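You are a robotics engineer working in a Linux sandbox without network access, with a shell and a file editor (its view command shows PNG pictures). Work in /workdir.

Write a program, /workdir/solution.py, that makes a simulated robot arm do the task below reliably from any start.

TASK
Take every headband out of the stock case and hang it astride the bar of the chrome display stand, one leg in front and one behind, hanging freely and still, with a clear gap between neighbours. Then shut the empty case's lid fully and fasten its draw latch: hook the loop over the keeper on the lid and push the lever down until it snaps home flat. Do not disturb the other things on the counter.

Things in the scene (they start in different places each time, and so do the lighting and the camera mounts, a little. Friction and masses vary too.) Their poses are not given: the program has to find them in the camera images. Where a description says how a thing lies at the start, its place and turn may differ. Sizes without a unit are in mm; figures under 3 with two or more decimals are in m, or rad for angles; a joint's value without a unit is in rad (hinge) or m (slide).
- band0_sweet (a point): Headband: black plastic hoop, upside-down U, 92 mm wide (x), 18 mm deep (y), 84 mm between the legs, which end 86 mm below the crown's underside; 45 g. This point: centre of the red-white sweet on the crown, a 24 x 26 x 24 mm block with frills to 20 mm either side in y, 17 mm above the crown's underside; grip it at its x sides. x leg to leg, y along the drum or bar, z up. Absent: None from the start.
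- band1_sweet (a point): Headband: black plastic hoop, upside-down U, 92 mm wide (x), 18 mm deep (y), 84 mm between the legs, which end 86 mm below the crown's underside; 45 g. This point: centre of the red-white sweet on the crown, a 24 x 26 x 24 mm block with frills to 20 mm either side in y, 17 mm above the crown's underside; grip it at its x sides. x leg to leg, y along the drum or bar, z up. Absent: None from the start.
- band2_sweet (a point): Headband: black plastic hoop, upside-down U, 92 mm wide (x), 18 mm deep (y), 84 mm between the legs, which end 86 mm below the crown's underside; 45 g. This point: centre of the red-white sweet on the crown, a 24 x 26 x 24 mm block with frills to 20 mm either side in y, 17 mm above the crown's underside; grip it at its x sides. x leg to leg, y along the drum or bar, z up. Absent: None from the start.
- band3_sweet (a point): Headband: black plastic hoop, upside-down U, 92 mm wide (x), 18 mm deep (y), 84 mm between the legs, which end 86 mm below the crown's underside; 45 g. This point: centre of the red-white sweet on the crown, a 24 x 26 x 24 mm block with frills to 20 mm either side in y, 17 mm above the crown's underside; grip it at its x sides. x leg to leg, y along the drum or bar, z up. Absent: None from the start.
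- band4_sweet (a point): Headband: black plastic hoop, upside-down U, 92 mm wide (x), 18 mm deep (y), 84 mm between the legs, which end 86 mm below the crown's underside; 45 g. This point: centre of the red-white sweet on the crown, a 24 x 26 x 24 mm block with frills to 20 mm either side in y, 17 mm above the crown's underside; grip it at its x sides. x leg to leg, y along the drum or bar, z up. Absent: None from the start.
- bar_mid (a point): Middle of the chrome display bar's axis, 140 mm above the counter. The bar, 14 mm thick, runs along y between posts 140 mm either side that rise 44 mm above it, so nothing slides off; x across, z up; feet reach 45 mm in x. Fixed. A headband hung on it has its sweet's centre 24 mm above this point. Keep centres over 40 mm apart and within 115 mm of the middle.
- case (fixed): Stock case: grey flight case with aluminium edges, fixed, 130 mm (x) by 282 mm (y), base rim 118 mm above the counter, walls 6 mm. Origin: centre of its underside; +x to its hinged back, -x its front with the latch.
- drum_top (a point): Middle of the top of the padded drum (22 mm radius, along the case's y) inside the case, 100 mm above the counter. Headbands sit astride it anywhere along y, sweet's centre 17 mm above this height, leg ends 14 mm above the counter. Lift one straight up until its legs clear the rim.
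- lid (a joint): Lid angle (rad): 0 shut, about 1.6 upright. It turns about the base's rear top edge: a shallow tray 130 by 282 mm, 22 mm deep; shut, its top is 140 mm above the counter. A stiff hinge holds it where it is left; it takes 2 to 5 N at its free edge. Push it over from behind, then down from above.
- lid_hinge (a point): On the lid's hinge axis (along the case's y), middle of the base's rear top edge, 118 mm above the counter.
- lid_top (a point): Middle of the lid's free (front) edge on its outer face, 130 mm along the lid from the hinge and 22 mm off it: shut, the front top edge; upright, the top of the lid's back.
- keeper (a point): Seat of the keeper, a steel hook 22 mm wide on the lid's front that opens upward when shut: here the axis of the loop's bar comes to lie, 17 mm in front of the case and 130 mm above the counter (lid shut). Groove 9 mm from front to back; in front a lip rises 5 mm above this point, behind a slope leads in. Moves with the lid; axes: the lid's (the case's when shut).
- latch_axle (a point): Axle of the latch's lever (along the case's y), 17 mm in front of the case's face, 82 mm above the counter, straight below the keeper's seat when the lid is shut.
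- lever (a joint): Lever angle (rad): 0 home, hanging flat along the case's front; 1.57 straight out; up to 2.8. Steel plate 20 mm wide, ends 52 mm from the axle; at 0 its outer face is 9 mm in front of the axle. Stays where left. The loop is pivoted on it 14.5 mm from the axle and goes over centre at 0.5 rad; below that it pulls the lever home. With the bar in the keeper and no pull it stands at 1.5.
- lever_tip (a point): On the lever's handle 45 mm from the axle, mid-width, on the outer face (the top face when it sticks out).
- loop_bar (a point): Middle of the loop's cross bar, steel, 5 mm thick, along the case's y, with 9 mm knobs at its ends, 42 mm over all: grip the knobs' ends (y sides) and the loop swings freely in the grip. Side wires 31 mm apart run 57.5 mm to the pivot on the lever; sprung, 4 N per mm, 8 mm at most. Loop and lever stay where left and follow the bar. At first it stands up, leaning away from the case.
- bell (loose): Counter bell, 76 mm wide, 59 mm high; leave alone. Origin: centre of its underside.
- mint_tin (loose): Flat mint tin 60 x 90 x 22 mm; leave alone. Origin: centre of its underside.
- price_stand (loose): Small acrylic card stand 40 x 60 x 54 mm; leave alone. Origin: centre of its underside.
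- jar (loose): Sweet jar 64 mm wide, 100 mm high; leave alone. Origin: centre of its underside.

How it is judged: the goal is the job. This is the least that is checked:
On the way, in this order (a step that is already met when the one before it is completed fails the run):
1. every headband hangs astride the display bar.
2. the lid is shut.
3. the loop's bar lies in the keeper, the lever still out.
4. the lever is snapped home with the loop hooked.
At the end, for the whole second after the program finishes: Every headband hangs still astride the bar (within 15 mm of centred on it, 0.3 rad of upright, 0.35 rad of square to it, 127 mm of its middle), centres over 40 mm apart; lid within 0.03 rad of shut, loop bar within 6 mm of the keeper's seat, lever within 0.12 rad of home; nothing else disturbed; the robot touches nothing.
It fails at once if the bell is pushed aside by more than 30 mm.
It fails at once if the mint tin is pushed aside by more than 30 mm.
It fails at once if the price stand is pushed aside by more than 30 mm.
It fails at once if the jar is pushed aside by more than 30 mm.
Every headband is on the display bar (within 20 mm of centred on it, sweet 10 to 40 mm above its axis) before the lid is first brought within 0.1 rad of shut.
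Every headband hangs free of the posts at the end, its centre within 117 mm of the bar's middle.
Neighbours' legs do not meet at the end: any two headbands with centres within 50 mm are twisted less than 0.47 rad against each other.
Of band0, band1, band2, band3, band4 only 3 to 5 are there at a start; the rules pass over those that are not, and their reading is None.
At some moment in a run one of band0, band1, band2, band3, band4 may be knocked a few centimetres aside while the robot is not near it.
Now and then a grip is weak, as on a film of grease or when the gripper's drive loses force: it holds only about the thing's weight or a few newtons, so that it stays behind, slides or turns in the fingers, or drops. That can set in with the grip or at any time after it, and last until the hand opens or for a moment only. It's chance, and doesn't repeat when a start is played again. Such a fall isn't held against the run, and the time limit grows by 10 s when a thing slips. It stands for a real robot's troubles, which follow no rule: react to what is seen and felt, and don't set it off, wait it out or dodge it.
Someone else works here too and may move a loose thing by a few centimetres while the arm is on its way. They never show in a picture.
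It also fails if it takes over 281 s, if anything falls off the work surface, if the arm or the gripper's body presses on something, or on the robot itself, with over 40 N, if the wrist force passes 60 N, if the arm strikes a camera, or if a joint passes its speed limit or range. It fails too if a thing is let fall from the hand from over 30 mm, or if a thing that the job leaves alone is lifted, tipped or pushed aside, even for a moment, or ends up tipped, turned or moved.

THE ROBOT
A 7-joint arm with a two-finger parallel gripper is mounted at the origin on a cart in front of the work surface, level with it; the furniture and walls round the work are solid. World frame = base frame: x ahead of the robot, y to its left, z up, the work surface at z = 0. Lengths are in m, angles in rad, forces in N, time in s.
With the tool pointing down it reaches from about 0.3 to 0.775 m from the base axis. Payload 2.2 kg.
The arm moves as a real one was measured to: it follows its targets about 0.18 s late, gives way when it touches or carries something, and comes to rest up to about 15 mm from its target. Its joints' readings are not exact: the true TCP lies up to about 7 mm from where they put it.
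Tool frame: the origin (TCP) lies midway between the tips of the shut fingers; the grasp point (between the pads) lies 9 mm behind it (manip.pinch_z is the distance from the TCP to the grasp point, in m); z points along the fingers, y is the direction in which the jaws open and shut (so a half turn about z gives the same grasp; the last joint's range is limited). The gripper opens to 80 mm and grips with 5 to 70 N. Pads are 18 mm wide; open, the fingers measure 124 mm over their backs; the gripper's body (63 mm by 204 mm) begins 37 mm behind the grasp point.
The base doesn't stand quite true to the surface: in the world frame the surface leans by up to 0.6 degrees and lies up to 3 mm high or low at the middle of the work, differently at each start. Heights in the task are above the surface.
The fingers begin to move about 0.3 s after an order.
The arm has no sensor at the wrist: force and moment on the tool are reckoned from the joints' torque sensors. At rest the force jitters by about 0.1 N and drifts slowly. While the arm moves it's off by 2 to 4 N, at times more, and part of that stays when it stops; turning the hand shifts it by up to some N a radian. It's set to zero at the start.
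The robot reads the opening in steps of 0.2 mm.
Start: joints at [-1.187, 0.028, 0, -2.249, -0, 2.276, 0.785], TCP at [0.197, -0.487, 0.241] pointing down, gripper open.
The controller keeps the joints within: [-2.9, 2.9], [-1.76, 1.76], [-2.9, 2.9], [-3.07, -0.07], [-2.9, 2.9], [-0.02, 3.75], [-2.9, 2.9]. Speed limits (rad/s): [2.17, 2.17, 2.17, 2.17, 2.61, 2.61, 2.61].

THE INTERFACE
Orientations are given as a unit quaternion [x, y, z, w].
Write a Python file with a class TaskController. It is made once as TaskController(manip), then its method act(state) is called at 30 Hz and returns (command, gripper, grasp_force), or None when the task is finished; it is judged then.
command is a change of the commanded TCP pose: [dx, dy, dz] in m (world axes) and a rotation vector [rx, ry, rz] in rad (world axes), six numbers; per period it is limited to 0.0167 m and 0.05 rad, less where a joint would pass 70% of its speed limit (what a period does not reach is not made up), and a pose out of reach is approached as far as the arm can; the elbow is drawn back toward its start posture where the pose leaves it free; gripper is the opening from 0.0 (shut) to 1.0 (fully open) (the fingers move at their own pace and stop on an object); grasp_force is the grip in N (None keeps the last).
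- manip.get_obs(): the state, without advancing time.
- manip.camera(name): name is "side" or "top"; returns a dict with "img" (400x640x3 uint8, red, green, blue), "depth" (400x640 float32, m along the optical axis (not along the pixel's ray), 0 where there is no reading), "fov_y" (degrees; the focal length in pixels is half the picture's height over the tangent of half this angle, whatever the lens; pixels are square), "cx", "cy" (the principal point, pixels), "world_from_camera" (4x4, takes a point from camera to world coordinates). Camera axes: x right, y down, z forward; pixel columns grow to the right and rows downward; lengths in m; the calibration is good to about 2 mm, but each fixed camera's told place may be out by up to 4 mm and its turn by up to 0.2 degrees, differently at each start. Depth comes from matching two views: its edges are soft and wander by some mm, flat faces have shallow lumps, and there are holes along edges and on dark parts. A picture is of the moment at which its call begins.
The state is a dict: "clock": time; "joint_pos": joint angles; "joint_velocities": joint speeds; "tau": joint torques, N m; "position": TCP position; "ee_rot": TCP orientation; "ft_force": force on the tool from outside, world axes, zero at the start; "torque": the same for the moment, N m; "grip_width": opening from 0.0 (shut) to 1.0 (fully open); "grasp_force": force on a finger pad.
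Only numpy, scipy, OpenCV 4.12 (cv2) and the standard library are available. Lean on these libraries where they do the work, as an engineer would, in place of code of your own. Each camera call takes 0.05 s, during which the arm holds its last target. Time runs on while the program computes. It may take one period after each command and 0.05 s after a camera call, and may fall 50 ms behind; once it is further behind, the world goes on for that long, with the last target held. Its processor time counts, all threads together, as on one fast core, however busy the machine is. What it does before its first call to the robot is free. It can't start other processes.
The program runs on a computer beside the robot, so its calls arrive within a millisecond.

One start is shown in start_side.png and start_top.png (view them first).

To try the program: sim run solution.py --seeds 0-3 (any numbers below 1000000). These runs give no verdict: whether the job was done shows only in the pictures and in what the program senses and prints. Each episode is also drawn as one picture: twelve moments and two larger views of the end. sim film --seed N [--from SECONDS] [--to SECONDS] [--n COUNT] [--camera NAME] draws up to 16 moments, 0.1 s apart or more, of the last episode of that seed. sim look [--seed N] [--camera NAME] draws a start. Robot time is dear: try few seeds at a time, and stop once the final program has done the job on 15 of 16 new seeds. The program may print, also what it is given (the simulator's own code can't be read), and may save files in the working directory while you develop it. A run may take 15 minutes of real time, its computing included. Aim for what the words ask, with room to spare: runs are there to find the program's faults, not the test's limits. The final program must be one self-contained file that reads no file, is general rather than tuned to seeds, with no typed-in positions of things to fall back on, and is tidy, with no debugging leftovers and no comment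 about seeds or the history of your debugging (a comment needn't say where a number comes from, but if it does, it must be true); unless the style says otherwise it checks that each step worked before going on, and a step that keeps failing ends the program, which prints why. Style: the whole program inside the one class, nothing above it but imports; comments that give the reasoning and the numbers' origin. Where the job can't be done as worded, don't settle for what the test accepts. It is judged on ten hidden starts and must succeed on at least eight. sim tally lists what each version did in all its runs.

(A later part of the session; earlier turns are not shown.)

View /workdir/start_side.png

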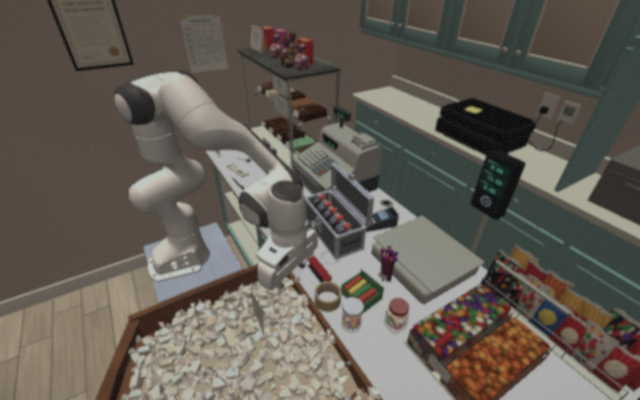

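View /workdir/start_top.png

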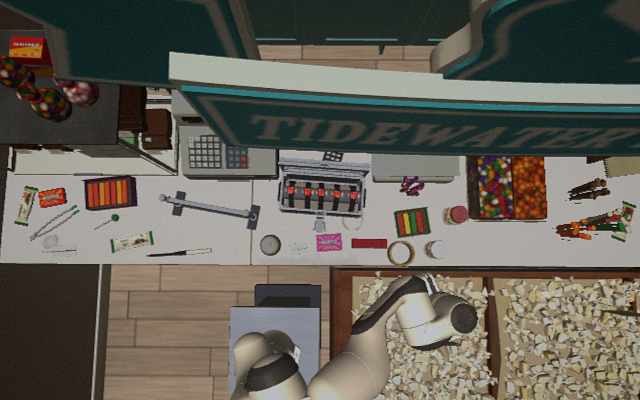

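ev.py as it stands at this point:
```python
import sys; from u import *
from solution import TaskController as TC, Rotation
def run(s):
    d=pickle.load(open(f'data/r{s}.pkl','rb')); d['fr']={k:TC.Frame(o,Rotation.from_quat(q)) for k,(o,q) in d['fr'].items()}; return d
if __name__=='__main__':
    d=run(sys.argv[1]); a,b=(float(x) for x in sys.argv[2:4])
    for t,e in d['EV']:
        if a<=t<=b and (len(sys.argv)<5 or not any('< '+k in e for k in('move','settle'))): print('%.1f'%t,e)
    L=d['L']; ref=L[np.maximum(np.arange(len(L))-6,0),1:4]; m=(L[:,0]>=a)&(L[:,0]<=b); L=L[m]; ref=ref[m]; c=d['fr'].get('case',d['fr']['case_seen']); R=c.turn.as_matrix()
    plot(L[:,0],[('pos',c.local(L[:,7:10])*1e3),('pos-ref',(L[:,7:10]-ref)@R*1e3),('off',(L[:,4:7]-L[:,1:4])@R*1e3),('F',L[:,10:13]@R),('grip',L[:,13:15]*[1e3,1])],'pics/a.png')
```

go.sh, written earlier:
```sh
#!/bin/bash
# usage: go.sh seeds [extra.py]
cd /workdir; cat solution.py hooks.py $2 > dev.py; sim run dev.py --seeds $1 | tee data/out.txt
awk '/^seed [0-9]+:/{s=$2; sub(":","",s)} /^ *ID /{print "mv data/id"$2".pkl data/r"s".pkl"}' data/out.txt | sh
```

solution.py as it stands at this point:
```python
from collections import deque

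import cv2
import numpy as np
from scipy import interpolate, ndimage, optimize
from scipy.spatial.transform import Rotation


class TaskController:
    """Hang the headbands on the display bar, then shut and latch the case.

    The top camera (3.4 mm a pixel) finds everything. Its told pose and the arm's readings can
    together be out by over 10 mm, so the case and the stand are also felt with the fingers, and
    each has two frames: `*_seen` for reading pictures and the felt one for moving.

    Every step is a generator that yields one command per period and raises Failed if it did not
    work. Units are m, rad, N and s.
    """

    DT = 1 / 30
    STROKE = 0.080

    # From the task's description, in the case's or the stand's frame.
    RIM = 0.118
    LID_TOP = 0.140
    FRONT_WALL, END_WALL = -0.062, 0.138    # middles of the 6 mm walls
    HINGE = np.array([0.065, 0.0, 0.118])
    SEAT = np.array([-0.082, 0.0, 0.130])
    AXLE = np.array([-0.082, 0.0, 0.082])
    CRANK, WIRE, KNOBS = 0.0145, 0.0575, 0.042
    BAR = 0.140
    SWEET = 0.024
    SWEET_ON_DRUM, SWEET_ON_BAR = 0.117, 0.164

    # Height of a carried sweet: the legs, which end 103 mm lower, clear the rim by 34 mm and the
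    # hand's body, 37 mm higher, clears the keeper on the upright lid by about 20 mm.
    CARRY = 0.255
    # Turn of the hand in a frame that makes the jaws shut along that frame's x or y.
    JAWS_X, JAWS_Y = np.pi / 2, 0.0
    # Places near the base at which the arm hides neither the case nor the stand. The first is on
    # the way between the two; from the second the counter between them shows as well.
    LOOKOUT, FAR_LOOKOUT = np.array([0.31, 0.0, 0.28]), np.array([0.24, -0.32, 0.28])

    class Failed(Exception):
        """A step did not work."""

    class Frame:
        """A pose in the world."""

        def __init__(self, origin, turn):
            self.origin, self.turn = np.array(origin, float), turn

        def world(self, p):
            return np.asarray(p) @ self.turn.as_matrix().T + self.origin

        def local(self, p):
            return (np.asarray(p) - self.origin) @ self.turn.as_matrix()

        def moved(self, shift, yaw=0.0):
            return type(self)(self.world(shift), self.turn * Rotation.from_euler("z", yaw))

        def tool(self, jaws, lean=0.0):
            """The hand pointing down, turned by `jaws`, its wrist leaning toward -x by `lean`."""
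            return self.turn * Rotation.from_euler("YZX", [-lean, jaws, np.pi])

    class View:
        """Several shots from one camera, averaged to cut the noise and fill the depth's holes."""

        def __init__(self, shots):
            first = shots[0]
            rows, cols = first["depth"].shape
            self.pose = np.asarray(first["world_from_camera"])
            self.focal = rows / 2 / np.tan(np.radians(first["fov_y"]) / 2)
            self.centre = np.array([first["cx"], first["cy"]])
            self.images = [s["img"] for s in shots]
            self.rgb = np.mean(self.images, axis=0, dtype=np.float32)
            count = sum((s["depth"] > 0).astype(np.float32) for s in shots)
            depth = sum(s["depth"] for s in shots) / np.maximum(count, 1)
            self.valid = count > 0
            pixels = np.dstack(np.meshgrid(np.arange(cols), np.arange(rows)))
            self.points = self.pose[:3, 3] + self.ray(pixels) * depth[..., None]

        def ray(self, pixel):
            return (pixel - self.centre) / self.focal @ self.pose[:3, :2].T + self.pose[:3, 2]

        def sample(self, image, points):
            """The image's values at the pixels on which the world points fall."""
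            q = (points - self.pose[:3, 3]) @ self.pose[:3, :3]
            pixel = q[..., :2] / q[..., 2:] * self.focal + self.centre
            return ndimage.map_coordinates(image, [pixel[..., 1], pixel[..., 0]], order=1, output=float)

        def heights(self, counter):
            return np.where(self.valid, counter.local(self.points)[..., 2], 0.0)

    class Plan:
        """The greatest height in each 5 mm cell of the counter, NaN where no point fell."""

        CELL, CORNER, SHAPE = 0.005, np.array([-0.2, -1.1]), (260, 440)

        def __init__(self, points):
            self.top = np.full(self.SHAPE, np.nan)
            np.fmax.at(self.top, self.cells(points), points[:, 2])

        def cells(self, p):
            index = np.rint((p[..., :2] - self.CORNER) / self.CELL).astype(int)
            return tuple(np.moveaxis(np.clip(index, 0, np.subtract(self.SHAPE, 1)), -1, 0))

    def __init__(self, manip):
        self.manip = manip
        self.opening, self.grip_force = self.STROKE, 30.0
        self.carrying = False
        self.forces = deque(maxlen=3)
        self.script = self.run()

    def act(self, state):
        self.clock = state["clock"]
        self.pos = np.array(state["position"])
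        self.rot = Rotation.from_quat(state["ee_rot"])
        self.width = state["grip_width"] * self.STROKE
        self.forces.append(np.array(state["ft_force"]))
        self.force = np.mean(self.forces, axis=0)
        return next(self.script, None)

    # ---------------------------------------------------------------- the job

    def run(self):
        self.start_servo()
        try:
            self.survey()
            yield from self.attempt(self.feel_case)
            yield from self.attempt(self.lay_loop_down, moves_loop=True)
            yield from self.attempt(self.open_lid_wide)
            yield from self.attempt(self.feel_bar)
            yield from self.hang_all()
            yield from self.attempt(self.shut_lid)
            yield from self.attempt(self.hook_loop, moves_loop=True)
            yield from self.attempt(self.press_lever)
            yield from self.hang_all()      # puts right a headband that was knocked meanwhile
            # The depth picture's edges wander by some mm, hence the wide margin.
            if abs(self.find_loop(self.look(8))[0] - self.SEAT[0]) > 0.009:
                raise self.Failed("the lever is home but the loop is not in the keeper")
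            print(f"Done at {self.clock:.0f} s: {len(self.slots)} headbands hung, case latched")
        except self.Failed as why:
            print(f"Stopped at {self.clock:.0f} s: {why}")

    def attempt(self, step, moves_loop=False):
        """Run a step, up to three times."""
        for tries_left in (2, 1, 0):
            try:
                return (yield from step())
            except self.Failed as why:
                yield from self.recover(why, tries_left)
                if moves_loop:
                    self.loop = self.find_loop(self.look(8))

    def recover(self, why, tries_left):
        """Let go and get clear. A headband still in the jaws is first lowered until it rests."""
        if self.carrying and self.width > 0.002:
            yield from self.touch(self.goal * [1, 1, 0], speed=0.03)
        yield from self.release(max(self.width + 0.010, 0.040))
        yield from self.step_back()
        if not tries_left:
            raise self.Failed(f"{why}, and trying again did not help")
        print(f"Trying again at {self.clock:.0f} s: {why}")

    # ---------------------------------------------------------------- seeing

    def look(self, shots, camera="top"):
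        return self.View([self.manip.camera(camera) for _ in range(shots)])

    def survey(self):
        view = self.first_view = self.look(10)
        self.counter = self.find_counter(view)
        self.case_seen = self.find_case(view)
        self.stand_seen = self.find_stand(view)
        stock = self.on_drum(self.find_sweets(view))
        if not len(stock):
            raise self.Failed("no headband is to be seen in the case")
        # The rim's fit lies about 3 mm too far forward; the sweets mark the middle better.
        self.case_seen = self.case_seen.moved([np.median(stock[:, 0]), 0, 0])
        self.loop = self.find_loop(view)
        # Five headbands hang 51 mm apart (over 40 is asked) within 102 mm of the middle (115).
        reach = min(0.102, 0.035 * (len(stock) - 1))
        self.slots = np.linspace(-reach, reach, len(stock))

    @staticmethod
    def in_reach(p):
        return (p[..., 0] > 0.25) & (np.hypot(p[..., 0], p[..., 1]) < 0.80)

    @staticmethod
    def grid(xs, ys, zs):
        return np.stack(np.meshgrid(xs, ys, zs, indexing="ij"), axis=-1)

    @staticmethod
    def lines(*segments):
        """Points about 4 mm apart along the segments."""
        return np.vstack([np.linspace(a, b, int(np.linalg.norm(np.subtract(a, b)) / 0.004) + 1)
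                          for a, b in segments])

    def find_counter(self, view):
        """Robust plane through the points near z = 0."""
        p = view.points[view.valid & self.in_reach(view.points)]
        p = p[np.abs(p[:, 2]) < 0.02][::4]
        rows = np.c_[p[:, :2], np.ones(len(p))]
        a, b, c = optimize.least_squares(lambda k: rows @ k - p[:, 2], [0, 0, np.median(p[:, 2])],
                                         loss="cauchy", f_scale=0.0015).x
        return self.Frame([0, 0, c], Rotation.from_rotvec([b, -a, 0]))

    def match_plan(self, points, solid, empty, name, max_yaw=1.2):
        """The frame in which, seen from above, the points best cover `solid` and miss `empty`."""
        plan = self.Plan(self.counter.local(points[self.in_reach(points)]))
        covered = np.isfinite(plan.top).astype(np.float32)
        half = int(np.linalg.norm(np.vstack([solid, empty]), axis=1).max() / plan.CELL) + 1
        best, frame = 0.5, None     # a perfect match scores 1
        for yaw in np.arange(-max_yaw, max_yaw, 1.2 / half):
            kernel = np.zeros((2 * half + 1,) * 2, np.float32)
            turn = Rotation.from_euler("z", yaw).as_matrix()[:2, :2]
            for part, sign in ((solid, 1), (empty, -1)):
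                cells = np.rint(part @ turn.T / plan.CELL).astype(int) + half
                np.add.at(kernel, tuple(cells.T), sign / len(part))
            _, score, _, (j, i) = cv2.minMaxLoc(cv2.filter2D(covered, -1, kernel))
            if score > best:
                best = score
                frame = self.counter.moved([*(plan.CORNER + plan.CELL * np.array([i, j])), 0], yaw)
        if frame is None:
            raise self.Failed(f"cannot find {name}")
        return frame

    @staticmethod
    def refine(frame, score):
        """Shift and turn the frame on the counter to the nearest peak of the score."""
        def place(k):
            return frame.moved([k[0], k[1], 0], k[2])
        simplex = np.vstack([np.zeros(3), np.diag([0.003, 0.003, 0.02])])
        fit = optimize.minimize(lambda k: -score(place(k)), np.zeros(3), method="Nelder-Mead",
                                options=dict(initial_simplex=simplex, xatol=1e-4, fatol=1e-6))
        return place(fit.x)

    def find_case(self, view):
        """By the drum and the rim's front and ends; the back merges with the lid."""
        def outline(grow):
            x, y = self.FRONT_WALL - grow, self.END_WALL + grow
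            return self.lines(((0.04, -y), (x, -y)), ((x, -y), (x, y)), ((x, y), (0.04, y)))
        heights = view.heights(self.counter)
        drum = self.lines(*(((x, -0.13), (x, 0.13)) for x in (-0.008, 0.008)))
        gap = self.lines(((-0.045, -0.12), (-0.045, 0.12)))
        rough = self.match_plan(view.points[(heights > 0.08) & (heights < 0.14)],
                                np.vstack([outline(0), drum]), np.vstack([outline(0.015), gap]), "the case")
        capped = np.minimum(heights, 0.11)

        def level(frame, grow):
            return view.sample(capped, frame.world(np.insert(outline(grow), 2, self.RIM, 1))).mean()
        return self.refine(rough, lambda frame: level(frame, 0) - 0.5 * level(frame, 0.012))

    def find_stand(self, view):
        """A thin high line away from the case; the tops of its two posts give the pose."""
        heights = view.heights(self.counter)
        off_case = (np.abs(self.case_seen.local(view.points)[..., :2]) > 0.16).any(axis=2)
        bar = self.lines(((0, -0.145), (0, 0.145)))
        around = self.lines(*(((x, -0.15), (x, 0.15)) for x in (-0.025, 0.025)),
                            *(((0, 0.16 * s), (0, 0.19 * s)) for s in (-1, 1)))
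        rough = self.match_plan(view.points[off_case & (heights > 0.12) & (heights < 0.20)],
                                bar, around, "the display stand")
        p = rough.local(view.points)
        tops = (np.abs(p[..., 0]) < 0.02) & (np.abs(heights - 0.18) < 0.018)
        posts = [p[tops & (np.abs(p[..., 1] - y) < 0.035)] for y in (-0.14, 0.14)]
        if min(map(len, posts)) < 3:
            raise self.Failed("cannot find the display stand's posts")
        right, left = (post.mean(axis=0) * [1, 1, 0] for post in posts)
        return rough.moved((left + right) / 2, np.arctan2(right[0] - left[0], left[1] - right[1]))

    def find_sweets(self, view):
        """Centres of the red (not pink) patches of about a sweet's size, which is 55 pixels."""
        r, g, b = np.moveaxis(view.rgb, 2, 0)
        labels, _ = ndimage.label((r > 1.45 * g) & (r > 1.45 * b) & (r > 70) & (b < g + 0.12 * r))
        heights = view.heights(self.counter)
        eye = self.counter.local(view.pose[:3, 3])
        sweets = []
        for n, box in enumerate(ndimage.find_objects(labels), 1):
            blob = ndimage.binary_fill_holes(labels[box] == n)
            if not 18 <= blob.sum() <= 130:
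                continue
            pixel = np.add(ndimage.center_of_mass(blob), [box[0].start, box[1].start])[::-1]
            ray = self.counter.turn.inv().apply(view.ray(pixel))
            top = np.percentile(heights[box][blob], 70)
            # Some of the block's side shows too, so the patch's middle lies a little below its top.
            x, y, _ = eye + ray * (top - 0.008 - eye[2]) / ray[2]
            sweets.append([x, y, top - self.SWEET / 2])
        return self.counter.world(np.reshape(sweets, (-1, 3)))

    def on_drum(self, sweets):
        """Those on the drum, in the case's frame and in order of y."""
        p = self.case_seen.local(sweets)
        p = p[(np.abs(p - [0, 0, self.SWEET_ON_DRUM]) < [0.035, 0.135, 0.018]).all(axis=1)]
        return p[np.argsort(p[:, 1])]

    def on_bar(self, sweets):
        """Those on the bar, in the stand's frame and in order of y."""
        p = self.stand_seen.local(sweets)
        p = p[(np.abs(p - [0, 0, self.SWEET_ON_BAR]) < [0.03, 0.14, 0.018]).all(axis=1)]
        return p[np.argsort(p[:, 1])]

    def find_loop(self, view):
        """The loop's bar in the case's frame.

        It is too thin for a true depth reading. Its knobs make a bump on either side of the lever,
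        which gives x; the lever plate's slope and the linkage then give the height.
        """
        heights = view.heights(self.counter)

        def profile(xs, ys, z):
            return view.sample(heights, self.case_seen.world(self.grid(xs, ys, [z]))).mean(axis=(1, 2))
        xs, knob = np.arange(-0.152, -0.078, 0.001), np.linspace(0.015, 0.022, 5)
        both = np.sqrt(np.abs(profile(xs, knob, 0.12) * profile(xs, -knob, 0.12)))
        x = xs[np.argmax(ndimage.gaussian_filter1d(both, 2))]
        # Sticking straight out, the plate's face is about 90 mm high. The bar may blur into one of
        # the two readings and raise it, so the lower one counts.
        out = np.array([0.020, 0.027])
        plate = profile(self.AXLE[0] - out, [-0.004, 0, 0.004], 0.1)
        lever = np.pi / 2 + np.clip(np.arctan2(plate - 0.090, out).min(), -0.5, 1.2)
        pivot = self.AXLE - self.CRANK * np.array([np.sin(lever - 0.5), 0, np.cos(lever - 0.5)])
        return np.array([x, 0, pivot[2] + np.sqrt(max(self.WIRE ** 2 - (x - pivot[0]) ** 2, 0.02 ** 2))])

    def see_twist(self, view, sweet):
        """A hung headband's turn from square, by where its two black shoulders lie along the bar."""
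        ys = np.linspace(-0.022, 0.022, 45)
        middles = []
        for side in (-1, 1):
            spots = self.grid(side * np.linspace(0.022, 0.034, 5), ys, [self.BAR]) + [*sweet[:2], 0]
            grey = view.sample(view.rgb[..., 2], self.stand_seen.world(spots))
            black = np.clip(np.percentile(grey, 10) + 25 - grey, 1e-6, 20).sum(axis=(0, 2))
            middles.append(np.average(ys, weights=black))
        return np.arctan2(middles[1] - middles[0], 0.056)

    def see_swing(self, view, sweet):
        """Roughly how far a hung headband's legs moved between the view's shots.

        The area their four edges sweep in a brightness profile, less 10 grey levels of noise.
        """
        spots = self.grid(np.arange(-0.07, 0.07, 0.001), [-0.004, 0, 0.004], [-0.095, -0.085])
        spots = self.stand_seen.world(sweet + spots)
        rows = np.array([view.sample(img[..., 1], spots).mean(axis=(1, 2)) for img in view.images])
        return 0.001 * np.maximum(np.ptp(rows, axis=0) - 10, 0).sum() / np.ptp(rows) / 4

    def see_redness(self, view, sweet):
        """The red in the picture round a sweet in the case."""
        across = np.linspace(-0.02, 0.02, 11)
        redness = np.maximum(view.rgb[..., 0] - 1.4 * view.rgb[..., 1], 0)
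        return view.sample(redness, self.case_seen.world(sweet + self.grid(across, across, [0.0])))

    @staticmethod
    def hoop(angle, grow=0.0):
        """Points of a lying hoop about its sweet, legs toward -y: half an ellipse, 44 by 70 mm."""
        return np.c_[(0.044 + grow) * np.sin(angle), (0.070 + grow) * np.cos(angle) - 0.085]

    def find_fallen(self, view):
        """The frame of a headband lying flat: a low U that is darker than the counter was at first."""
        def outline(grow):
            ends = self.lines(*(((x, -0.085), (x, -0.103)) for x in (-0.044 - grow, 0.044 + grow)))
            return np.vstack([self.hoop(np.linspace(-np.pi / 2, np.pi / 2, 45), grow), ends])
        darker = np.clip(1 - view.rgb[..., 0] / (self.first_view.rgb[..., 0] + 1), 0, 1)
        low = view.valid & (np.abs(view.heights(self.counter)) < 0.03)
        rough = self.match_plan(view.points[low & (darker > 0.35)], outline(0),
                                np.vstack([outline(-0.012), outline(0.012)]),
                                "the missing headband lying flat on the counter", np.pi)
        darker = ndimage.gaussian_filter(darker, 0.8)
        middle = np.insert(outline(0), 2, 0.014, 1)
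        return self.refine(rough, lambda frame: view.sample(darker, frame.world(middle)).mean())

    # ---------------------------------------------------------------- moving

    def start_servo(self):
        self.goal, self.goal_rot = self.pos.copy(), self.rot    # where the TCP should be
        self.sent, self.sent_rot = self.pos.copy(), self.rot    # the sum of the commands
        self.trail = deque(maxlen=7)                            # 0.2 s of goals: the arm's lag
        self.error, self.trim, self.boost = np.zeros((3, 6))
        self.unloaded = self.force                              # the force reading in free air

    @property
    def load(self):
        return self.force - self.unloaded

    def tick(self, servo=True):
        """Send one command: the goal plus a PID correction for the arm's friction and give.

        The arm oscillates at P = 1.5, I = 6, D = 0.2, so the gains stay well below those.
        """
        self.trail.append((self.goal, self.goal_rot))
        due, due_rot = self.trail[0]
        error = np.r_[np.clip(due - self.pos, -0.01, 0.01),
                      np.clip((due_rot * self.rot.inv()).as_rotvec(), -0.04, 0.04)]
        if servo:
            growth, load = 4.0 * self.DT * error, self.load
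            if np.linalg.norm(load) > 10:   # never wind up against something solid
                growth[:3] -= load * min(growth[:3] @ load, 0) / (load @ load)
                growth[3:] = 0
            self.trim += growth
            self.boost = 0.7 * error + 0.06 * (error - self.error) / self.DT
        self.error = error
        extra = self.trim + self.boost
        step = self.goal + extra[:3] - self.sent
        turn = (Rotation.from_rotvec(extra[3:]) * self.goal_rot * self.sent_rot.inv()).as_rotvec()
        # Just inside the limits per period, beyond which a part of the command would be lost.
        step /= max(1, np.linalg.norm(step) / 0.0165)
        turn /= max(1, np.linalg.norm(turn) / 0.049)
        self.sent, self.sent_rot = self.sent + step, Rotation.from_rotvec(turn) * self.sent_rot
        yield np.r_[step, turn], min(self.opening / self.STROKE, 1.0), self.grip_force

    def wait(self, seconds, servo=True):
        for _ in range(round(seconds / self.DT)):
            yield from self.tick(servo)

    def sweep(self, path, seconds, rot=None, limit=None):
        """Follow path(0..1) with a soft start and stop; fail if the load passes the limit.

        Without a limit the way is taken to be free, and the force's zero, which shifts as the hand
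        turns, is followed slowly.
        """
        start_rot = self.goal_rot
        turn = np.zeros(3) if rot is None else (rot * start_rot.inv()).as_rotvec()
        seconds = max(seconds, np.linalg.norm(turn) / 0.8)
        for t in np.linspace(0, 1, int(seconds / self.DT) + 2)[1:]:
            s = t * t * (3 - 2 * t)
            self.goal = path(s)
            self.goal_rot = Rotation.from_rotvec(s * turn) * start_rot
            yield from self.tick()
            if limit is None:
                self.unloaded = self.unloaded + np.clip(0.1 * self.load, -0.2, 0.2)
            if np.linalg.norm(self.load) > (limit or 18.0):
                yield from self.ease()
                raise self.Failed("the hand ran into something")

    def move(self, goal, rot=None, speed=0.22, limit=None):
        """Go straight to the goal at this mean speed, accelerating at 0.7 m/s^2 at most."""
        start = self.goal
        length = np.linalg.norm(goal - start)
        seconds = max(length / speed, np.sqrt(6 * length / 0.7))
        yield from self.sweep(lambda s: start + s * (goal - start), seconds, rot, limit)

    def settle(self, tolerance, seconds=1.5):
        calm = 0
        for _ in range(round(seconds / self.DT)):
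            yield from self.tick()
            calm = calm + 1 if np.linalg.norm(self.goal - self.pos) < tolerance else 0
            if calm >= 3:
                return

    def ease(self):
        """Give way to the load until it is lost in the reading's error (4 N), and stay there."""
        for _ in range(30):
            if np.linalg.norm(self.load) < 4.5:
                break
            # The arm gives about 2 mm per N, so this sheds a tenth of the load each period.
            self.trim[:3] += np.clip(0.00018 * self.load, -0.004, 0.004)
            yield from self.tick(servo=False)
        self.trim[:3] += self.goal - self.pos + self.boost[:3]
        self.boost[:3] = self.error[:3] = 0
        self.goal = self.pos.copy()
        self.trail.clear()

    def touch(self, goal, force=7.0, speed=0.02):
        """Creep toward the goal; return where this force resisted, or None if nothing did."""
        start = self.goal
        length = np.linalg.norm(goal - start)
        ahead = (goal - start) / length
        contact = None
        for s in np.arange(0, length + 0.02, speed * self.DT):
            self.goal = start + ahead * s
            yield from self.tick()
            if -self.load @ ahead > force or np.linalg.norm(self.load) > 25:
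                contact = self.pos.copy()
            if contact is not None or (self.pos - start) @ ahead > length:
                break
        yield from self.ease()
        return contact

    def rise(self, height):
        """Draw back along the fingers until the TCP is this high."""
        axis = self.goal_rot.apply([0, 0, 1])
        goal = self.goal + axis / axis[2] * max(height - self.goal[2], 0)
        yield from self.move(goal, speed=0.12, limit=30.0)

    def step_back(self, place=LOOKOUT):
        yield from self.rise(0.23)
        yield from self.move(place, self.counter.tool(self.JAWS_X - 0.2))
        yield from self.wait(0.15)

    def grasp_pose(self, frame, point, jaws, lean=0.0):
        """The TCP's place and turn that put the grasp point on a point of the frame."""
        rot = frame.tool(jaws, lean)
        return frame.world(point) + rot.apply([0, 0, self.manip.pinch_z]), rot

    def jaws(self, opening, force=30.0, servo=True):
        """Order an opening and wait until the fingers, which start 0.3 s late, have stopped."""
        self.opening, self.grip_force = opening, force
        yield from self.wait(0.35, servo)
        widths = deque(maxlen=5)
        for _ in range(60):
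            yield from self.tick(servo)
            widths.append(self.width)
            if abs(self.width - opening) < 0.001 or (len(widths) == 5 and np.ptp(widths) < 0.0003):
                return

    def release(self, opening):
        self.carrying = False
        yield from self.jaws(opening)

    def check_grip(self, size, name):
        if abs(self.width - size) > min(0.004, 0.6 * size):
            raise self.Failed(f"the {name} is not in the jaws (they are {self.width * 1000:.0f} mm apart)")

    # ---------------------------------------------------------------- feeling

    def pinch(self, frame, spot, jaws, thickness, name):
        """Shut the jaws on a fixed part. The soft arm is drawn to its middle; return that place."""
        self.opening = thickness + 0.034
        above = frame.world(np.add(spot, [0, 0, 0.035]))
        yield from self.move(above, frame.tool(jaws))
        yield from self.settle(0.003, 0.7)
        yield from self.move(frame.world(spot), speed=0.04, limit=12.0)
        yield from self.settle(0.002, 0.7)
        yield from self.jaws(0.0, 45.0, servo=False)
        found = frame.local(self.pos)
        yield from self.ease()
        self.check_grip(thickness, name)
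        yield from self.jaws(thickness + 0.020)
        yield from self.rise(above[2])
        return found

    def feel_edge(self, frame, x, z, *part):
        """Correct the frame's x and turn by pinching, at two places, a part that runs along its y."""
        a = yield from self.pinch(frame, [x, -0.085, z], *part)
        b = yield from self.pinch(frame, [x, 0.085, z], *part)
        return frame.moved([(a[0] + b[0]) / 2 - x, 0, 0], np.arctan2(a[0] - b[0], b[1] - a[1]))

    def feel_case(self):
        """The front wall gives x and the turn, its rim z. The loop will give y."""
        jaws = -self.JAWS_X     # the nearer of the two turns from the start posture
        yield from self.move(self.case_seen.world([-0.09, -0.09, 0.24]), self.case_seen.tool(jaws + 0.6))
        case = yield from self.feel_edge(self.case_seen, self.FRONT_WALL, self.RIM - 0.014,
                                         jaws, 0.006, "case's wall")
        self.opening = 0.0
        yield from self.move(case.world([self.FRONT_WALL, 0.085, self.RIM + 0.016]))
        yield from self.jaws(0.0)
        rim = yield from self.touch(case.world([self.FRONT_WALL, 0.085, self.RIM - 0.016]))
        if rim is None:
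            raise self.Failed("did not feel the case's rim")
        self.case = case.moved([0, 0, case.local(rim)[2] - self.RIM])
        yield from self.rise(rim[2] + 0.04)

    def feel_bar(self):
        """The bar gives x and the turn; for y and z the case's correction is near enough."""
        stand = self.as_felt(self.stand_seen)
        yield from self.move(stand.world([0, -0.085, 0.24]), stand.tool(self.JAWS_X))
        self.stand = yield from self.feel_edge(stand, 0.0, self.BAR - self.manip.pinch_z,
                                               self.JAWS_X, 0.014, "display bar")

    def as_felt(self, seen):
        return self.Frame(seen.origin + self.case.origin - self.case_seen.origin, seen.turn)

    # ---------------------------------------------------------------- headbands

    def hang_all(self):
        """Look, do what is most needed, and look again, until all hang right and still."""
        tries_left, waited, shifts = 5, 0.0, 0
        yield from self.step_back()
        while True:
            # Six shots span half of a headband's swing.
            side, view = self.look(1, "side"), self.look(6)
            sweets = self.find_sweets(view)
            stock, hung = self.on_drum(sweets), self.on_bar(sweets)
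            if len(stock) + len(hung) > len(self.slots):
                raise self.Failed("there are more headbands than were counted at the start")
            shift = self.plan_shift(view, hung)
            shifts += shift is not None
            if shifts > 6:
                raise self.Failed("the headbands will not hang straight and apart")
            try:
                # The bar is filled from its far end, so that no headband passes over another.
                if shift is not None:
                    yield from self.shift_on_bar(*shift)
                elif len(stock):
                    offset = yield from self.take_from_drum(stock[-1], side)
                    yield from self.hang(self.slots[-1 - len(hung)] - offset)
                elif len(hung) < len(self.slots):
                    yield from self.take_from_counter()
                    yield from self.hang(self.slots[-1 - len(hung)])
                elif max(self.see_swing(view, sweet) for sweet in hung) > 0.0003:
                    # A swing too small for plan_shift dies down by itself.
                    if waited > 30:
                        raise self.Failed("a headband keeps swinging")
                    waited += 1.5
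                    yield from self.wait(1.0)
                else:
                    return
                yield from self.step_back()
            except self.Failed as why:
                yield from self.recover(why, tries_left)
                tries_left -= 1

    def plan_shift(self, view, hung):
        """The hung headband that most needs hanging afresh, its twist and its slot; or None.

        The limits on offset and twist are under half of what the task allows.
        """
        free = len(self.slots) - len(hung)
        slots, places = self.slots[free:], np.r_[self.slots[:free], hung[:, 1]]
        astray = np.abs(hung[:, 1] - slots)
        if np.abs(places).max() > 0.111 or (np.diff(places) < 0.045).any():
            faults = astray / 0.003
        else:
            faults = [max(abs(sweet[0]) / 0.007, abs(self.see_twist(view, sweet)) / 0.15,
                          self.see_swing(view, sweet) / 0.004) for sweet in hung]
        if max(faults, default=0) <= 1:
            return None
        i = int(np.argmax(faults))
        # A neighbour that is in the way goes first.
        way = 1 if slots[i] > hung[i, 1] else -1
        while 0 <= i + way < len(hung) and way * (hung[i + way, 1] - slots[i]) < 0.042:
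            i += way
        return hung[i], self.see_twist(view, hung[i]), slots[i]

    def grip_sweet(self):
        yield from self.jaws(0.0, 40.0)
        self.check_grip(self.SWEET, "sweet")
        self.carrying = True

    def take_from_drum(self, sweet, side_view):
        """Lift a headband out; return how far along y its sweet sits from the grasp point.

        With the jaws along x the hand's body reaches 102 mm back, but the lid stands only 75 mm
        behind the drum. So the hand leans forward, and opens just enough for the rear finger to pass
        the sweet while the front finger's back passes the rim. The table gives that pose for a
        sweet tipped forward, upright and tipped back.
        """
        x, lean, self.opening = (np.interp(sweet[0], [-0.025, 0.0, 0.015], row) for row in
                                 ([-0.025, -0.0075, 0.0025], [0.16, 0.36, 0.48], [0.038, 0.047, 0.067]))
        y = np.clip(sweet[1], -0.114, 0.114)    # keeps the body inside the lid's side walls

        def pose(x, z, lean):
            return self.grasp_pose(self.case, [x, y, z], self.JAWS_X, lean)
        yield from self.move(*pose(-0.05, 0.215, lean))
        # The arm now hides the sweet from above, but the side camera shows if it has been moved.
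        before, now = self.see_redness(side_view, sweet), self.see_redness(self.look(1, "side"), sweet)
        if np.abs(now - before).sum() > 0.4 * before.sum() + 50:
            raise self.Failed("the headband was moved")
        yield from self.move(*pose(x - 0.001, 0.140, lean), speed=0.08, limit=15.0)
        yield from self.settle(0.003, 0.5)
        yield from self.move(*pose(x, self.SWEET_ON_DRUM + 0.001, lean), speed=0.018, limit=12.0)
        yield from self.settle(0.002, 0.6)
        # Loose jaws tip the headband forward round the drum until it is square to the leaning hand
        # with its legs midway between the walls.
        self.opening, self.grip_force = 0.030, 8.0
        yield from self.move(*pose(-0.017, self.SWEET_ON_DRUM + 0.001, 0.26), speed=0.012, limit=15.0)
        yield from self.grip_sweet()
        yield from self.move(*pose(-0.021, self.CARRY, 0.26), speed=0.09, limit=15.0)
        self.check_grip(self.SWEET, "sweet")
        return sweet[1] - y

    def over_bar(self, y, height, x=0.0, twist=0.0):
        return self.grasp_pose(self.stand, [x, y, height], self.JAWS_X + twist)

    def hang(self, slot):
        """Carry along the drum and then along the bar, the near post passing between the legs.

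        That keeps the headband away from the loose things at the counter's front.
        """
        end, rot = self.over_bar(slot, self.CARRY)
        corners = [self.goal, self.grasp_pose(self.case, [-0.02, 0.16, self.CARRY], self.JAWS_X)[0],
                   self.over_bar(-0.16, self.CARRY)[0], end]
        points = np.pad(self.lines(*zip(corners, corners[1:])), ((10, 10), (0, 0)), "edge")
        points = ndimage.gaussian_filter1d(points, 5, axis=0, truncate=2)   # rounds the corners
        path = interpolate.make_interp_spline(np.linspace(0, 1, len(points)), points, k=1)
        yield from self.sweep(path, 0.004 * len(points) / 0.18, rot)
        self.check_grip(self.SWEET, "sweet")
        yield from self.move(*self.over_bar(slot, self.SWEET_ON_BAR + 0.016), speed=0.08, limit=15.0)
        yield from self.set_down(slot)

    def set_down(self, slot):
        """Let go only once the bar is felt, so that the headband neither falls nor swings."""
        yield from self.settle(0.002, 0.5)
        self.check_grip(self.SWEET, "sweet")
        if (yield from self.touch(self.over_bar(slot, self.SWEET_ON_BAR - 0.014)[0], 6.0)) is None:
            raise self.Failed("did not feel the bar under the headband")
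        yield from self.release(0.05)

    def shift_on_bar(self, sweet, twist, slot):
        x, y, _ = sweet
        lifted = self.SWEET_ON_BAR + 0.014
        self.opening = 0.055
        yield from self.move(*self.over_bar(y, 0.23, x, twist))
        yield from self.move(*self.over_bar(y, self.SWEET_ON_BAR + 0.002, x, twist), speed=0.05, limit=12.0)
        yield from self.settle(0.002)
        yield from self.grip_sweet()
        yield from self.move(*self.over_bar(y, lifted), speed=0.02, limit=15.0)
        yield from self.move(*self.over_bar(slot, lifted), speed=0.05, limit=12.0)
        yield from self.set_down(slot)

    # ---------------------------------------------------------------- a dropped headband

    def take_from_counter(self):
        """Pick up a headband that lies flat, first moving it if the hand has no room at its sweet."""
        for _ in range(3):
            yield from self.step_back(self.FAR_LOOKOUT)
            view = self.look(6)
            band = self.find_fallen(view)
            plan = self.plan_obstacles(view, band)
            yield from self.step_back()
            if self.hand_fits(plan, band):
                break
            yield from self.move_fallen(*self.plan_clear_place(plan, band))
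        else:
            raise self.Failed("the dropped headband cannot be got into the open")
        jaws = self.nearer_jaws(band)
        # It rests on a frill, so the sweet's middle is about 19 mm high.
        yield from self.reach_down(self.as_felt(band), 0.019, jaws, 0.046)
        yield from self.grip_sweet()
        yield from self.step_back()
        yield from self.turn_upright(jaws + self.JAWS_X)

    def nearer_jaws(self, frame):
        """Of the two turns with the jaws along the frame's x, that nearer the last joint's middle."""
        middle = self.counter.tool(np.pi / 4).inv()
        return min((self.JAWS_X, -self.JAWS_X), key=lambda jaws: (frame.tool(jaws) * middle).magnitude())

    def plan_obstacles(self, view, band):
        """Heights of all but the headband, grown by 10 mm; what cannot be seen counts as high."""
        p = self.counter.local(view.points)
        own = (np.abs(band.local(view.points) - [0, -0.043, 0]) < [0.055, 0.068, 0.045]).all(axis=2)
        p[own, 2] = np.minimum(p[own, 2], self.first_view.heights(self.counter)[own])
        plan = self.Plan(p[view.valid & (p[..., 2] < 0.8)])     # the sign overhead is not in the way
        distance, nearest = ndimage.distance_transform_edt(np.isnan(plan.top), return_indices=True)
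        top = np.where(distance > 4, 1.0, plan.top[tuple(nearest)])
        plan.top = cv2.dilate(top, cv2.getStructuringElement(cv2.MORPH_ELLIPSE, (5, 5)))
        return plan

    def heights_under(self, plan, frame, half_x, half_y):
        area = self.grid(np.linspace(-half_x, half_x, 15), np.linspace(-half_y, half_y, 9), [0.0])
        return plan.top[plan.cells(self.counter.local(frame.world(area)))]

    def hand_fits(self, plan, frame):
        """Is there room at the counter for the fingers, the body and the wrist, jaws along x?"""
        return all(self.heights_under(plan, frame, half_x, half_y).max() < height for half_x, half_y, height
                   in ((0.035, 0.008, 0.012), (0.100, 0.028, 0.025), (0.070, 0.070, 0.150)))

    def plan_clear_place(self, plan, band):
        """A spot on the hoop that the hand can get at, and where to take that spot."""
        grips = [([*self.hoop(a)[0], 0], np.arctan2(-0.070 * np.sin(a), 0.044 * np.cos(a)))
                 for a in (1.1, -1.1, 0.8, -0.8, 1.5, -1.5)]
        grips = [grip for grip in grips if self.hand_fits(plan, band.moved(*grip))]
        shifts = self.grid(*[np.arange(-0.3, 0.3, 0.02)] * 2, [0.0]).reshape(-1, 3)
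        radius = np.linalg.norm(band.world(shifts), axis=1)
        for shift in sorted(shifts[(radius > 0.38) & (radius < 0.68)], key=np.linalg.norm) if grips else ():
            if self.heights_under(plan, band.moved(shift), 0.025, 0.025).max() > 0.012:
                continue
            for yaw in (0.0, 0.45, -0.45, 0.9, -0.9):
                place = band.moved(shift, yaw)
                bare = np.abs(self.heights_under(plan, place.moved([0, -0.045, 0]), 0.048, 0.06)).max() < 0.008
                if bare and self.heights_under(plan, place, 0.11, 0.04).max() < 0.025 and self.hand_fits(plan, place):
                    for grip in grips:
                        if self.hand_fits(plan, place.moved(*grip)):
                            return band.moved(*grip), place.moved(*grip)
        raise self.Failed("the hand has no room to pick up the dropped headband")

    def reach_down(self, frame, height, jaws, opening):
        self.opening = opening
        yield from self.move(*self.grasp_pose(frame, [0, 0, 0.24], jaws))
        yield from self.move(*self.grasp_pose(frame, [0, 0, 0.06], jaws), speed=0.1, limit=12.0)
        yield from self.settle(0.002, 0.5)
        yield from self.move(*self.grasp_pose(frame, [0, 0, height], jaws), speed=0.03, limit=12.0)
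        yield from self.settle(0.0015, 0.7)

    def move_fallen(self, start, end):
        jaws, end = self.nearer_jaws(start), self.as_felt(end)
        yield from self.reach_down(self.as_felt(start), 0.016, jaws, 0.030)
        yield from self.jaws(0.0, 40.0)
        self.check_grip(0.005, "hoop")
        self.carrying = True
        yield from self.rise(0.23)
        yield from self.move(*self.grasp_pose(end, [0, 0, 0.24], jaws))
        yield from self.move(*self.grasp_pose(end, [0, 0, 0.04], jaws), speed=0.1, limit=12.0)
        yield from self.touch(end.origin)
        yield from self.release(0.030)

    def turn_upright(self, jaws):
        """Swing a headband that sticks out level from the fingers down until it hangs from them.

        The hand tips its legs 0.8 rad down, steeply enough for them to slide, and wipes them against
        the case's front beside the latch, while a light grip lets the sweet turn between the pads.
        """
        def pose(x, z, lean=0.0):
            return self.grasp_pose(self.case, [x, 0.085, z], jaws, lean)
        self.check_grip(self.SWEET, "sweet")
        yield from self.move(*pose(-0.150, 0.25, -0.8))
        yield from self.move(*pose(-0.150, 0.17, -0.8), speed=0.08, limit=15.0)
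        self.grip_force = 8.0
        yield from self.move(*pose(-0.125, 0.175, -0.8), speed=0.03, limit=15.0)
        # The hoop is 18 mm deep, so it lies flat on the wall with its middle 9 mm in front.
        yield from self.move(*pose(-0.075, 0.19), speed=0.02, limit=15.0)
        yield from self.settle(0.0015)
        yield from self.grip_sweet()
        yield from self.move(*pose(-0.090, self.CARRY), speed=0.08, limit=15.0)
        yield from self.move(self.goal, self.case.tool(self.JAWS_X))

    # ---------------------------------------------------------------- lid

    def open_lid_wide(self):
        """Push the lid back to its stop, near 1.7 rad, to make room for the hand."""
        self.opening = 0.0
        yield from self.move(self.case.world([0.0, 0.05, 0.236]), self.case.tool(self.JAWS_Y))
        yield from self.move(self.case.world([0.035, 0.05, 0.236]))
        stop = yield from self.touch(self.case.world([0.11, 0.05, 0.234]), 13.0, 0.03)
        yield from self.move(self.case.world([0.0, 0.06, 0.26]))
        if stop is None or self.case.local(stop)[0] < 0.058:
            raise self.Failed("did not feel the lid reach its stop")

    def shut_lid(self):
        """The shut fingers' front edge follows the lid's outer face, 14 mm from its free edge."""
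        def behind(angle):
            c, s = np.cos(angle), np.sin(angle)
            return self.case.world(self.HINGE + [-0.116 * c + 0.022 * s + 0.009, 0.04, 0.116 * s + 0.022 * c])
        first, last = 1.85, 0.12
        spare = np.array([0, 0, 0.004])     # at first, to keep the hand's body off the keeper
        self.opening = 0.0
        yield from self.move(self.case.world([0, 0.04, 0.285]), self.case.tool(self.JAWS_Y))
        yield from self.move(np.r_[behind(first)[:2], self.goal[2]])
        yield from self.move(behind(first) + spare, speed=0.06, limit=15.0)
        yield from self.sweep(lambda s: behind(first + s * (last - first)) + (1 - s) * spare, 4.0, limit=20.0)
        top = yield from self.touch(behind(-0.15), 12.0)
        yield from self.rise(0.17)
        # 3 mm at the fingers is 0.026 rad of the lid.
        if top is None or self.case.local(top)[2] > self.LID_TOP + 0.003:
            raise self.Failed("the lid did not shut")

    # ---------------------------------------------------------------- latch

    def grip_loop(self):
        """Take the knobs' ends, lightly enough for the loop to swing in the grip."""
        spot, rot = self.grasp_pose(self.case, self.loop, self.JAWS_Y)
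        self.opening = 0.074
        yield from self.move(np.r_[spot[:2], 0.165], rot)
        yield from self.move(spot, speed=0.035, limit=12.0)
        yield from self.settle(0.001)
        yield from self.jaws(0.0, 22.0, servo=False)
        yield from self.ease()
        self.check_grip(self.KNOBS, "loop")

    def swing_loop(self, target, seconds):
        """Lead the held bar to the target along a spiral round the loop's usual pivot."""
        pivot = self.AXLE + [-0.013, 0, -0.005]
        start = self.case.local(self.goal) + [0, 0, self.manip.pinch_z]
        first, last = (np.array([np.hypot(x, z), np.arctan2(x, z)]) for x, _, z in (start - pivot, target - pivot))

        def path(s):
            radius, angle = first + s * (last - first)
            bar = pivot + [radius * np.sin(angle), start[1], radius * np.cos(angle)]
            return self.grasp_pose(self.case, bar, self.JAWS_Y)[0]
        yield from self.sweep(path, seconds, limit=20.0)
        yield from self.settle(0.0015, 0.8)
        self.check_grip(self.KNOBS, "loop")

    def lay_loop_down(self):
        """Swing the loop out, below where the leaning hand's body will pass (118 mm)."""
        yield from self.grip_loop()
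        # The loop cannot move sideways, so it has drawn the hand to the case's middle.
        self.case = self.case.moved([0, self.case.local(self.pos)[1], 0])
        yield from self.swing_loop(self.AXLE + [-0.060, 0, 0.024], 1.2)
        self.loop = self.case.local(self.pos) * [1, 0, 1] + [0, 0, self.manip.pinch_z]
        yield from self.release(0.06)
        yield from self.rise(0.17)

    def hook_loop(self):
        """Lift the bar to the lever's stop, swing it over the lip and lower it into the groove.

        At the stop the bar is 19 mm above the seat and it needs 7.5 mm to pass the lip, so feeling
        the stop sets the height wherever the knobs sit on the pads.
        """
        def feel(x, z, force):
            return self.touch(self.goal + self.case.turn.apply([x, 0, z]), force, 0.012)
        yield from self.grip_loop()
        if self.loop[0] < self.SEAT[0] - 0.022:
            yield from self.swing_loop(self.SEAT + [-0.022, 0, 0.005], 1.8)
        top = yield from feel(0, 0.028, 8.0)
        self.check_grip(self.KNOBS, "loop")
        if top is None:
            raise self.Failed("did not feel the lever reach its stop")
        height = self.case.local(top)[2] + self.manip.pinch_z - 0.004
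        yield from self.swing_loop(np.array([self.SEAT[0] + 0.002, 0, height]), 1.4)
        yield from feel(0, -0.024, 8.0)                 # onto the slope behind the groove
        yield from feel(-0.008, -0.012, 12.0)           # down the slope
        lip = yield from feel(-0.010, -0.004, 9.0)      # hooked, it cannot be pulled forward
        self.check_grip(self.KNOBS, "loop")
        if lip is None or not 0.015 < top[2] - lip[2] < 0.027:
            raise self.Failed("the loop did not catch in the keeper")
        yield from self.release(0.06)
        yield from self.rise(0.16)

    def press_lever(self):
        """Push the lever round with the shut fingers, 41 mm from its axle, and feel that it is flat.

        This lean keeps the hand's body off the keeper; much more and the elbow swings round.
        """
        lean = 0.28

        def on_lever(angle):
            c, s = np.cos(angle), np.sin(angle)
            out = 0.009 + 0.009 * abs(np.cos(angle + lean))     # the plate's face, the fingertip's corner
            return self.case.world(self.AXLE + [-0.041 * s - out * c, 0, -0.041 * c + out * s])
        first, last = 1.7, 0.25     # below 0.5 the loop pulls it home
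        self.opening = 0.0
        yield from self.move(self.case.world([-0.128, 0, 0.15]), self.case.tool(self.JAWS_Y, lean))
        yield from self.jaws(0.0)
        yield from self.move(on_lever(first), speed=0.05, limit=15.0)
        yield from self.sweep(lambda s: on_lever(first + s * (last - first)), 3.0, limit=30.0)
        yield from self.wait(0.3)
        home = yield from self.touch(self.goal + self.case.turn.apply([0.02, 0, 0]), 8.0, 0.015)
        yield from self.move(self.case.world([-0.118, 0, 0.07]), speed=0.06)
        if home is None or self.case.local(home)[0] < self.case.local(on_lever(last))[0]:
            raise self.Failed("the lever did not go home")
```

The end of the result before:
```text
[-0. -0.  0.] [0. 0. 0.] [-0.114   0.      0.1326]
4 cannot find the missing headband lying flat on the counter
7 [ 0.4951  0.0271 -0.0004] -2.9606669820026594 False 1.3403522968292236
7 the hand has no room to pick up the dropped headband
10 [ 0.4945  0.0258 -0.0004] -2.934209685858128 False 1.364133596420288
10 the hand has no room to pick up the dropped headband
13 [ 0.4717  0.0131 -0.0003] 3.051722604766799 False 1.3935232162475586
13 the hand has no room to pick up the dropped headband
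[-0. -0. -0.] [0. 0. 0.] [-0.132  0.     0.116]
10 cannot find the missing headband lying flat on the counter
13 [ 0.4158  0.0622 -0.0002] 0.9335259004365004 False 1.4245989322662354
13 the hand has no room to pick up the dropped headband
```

```bash
cd /workdir; cat > x.py <<'E'
_hang=TaskController.hang
def hang(s,slot):
    s.nd=getattr(s,'nd',0)+1
    for c in _hang(s,slot):
        if s.nd==2 and s.case.local(s.goal)[1]>.09: s.opening=.029; s.carrying=False
        yield c
TaskController.hang=hang
TaskController.SNAP=('turn_upright','reach_down')
E
./go.sh 2,4,7,8 x.py; for s in 2 4 7 8; do python3 ev.py $s 0 300 | sed -n '/> take_from_counter/,/> shut_lid/p' | grep -E "look.*(top|upr|reach)|fallen|grip_sw|touch|upright" | head -24;  done
```

```text
seed 2: ran (137.42 s, 3.88 s of it while the program computed)
  peaks (forces smoothed over 0.04 s; joint_speed as a share of its limit): {'wrist_N': 15.74, 'joint_speed': 0.51}; upsets: ['band4 knocked at 56.7 s']
  printed:
    ID 355499
    !! 88.7 hang the sweet is not in the jaws (they are 29 mm apart) @stand [  1.3   1.8 245.6] w29.1 F[-2.2  1.   0.6]
    Trying again at 91 s: the sweet is not in the jaws (they are 29 mm apart)
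    !! 110.7 take_from_counter cannot find the missing headband lying flat on the counter @case [-275.  -226.4  278.4] w50.0 F[-2.9  0.8  0.4]
    Trying again at 114 s: cannot find the missing headband lying flat on the counter
    !! 116.3 take_from_counter cannot find the missing headband lying flat on the counter @case [-274.5 -225.8  278.1] w59.9 F[-3.6  0.8  0.9]
    Trying again at 120 s: cannot find the missing headband lying flat on the counter
    !! 121.8 take_from_counter cannot find the missing headband lying flat on the counter @case [-273.9 -224.9  278.1] w69.8 F[-3.4  2.2 -0.2]
    Trying again at 125 s: cannot find the missing headband lying flat on the counter
    !! 127.3 take_from_counter cannot find the missing headband lying flat on the counter @case [-273.8 -224.8  278.1] w79.8 F[-4.   0.6 -1. ]
    Trying again at 130 s: cannot find the missing headband lying flat on the counter
    !! 132.7 take_from_counter cannot find the missing headband lying flat on the counter @case [-273.8 -224.7  278.1] w80.0 F[-3.2  0.7  0.3]
    !! 135.7 recover cannot find the missing headband lying flat on the counter, and trying again did not help @case [-298.   102.   276.3] w80.0 F[-3.2  1.9 -1.1]
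    Stopped at 136 s: cannot find the missing headband lying flat on the counter, and trying again did not help
    bar [[3.0, -1.0, 160.0], [-1.0, 70.0, 161.0]]
seed 4: ran (134.92 s, 4.5 s of it while the program computed)
  peaks (forces smoothed over 0.04 s; joint_speed as a share of its limit): {'wrist_N': 17.79, 'joint_speed': 0.51}
  printed:
    ID 610714
    !! 67.4 hang the sweet is not in the jaws (they are 29 mm apart) @stand [  4.   34.3 245.2] w29.1 F[ 8.9  3.9 -0.5]
    Trying again at 70 s: the sweet is not in the jaws (they are 29 mm apart)
    !! 109.4 take_from_counter the hand has no room to pick up the dropped headband @case [-277.4  154.9  273.2] w50.0 F[ 7.7  5.  -1.5]
    Trying again at 110 s: the hand has no room to pick up the dropped headband
    !! 115.1 take_from_counter the hand has no room to pick up the dropped headband @case [-276.6  154.8  273.1] w59.9 F[8.2 4.6 0.1]
    Trying again at 116 s: the hand has no room to pick up the dropped headband
    !! 120.9 take_from_counter the hand has no room to pick up the dropped headband @case [-276.4  154.8  273. ] w69.8 F[ 8.   5.1 -0.9]
    Trying again at 122 s: the hand has no room to pick up the dropped headband
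    !! 126.7 take_from_counter the hand has no room to pick up the dropped headband @case [-276.4  154.8  273. ] w79.8 F[ 9.5  3.7 -0.7]
    Trying again at 127 s: the hand has no room to pick up the dropped headband
    !! 132.5 take_from_counter the hand has no room to pick up the dropped headband @case [-276.4  154.8  273. ] w80.0 F[6.9 5.9 0.8]
    !! 133.2 recover the hand has no room to pick up the dropped headband, and trying again did not help @case [-271.9  157.2  273.6] w80.0 F[9.2 2.6 1.2]
    Stopped at 133 s: the hand has no room to pick up the dropped headband, and trying again did not help
    bar [[3.0, -35.0, 161.0], [2.0, 35.0, 163.0], [0.0, 100.0, 161.0]]
seed 7: ran (114.82 s, 4.3 s of it while the program computed)
  peaks (forces smoothed over 0.04 s; joint_speed as a share of its limit): {'wrist_N': 16.07, 'joint_speed': 0.52}; upsets: ['band3 knocked at 31.2 s']
  printed:
    ID 813058
    !! 66.4 hang the sweet is not in the jaws (they are 29 mm apart) @stand [  0.1  -0.1 244.9] w29.1 F[-6.3 -2.  -0. ]
    Trying again at 69 s: the sweet is not in the jaws (they are 29 mm apart)
    !! 89.5 take_from_counter the hand has no room to pick up the dropped headband @case [-256.9  130.9  275.5] w50.0 F[-5.4 -0.6 -0.2]
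    Trying again at 90 s: the hand has no room to pick up the dropped headband
    !! 95.3 take_from_counter the hand has no room to pick up the dropped headband @case [-256.2  130.8  275.3] w59.9 F[-5.7 -0.9 -0. ]
    Trying again at 96 s: the hand has no room to pick up the dropped headband
    !! 101.0 take_from_counter the hand has no room to pick up the dropped headband @case [-256.   130.8  275.2] w69.8 F[-5.4 -2.4  1.3]
    Trying again at 102 s: the hand has no room to pick up the dropped headband
    !! 106.8 take_from_counter the hand has no room to pick up the dropped headband @case [-256.   130.8  275.2] w79.8 F[-5.9 -2.8  0.4]
    Trying again at 108 s: the hand has no room to pick up the dropped headband
    !! 112.4 take_from_counter the hand has no room to pick up the dropped headband @case [-256.   130.8  275.2] w80.0 F[-7.4 -2.6  0.7]
    !! 113.1 recover the hand has no room to pick up the dropped headband, and trying again did not help @case [-251.2  133.   275.9] w80.0 F[-5.2 -1.6  1. ]
    Stopped at 113 s: the hand has no room to pick up the dropped headband, and trying again did not help
    bar [[2.0, 1.0, 162.0], [3.0, 71.0, 162.0]]
seed 8: ran (116.02 s, 3.98 s of it while the program computed)
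  peaks (forces smoothed over 0.04 s; joint_speed as a share of its limit): {'wrist_N': 14.61, 'joint_speed': 0.51}; upsets: ['band2 knocked at 16.7 s']
  printed:
    ID 195874
    !! 67.6 hang the sweet is not in the jaws (they are 29 mm apart) @stand [  1.8   0.2 246. ] w29.1 F[ 7.6  8.  -2.2]
    Trying again at 70 s: the sweet is not in the jaws (they are 29 mm apart)
    !! 89.2 take_from_counter cannot find the missing headband lying flat on the counter @case [-258.2 -222.2  274.7] w50.0 F[ 6.9 10.4  0.6]
    Trying again at 92 s: cannot find the missing headband lying flat on the counter
    !! 94.6 take_from_counter cannot find the missing headband lying flat on the counter @case [-257.7 -221.6  274.4] w59.9 F[ 7.3 11.3 -0.5]
    Trying again at 98 s: cannot find the missing headband lying flat on the counter
    !! 100.1 take_from_counter cannot find the missing headband lying flat on the counter @case [-257.1 -220.9  274.4] w69.8 F[ 8.4 10.3 -0.7]
    Trying again at 103 s: cannot find the missing headband lying flat on the counter
    !! 105.7 take_from_counter cannot find the missing headband lying flat on the counter @case [-257.  -220.8  274.4] w79.8 F[ 8.4 10.4 -1.2]
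    Trying again at 109 s: cannot find the missing headband lying flat on the counter
    !! 111.1 take_from_counter cannot find the missing headband lying flat on the counter @case [-257.  -220.7  274.4] w80.0 F[ 7.3  9.4 -0.1]
    !! 114.3 recover cannot find the missing headband lying flat on the counter, and trying again did not help @case [-259.   106.8  276.5] w80.0 F[ 7.  11.5  0. ]
    Stopped at 114 s: cannot find the missing headband lying flat on the counter, and trying again did not help
    bar [[1.0, -1.0, 165.0], [1.0, 73.0, 161.0]]
seed 2 drawn, picture: /workdir/pics/film_27_2.png
seed 4 drawn, picture: /workdir/pics/film_27_4.png
seed 7 drawn, picture: /workdir/pics/film_27_7.png
seed 8 drawn, picture: /workdir/pics/film_27_8.png
4 run
110.7     look 16 top 
114.1   look 18 top 
116.3     look 19 top 
119.6   look 21 top 
121.8     look 22 top 
125.1   look 24 top 
127.3     look 25 top 
130.5   look 27 top 
132.7     look 28 top 
135.7 look 29 top end
106.6     look 15 top 
106.6     = find_fallen F[ 0.4297  0.0121 -0.    ] 1.598
110.1   look 17 top 
112.3     look 18 top 
112.3     = find_fallen F[ 0.4297  0.0122 -0.    ] 1.597
115.8   look 20 top 
118.0     look 21 top 
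118.0     = find_fallen F[ 0.4297  0.0121 -0.    ] 1.598
121.6   look 23 top 
123.8     look 24 top 
123.8     = find_fallen F[ 0.4297  0.0121 -0.    ] 1.598
127.4   look 26 top 
129.6     look 27 top 
129.6     = find_fallen F[ 0.4297  0.0121 -0.    ] 1.598
133.2 look 28 top end
86.6     look 12 top 
86.6     = find_fallen F[0.5118 0.1789 0.0007] 0.253
90.2   look 14 top 
92.4     look 15 top 
92.4     = find_fallen F[0.5118 0.1789 0.0007] 0.253
96.0   look 17 top 
98.2     look 18 top 
98.2     = find_fallen F[0.5117 0.1789 0.0007] 0.253
101.7   look 20 top 
104.0     look 21 top 
104.0     = find_fallen F[0.5118 0.1789 0.0007] 0.252
107.5   look 23 top 
109.7     look 24 top 
109.7     = find_fallen F[0.5118 0.1789 0.0007] 0.253
113.1 look 25 top end
89.2     look 12 top 
92.4   look 14 top 
94.6     look 15 top 
97.9   look 17 top 
100.1     look 18 top 
103.4   look 20 top 
105.7     look 21 top 
108.9   look 23 top 
111.1     look 24 top 
114.3 look 25 top end
```

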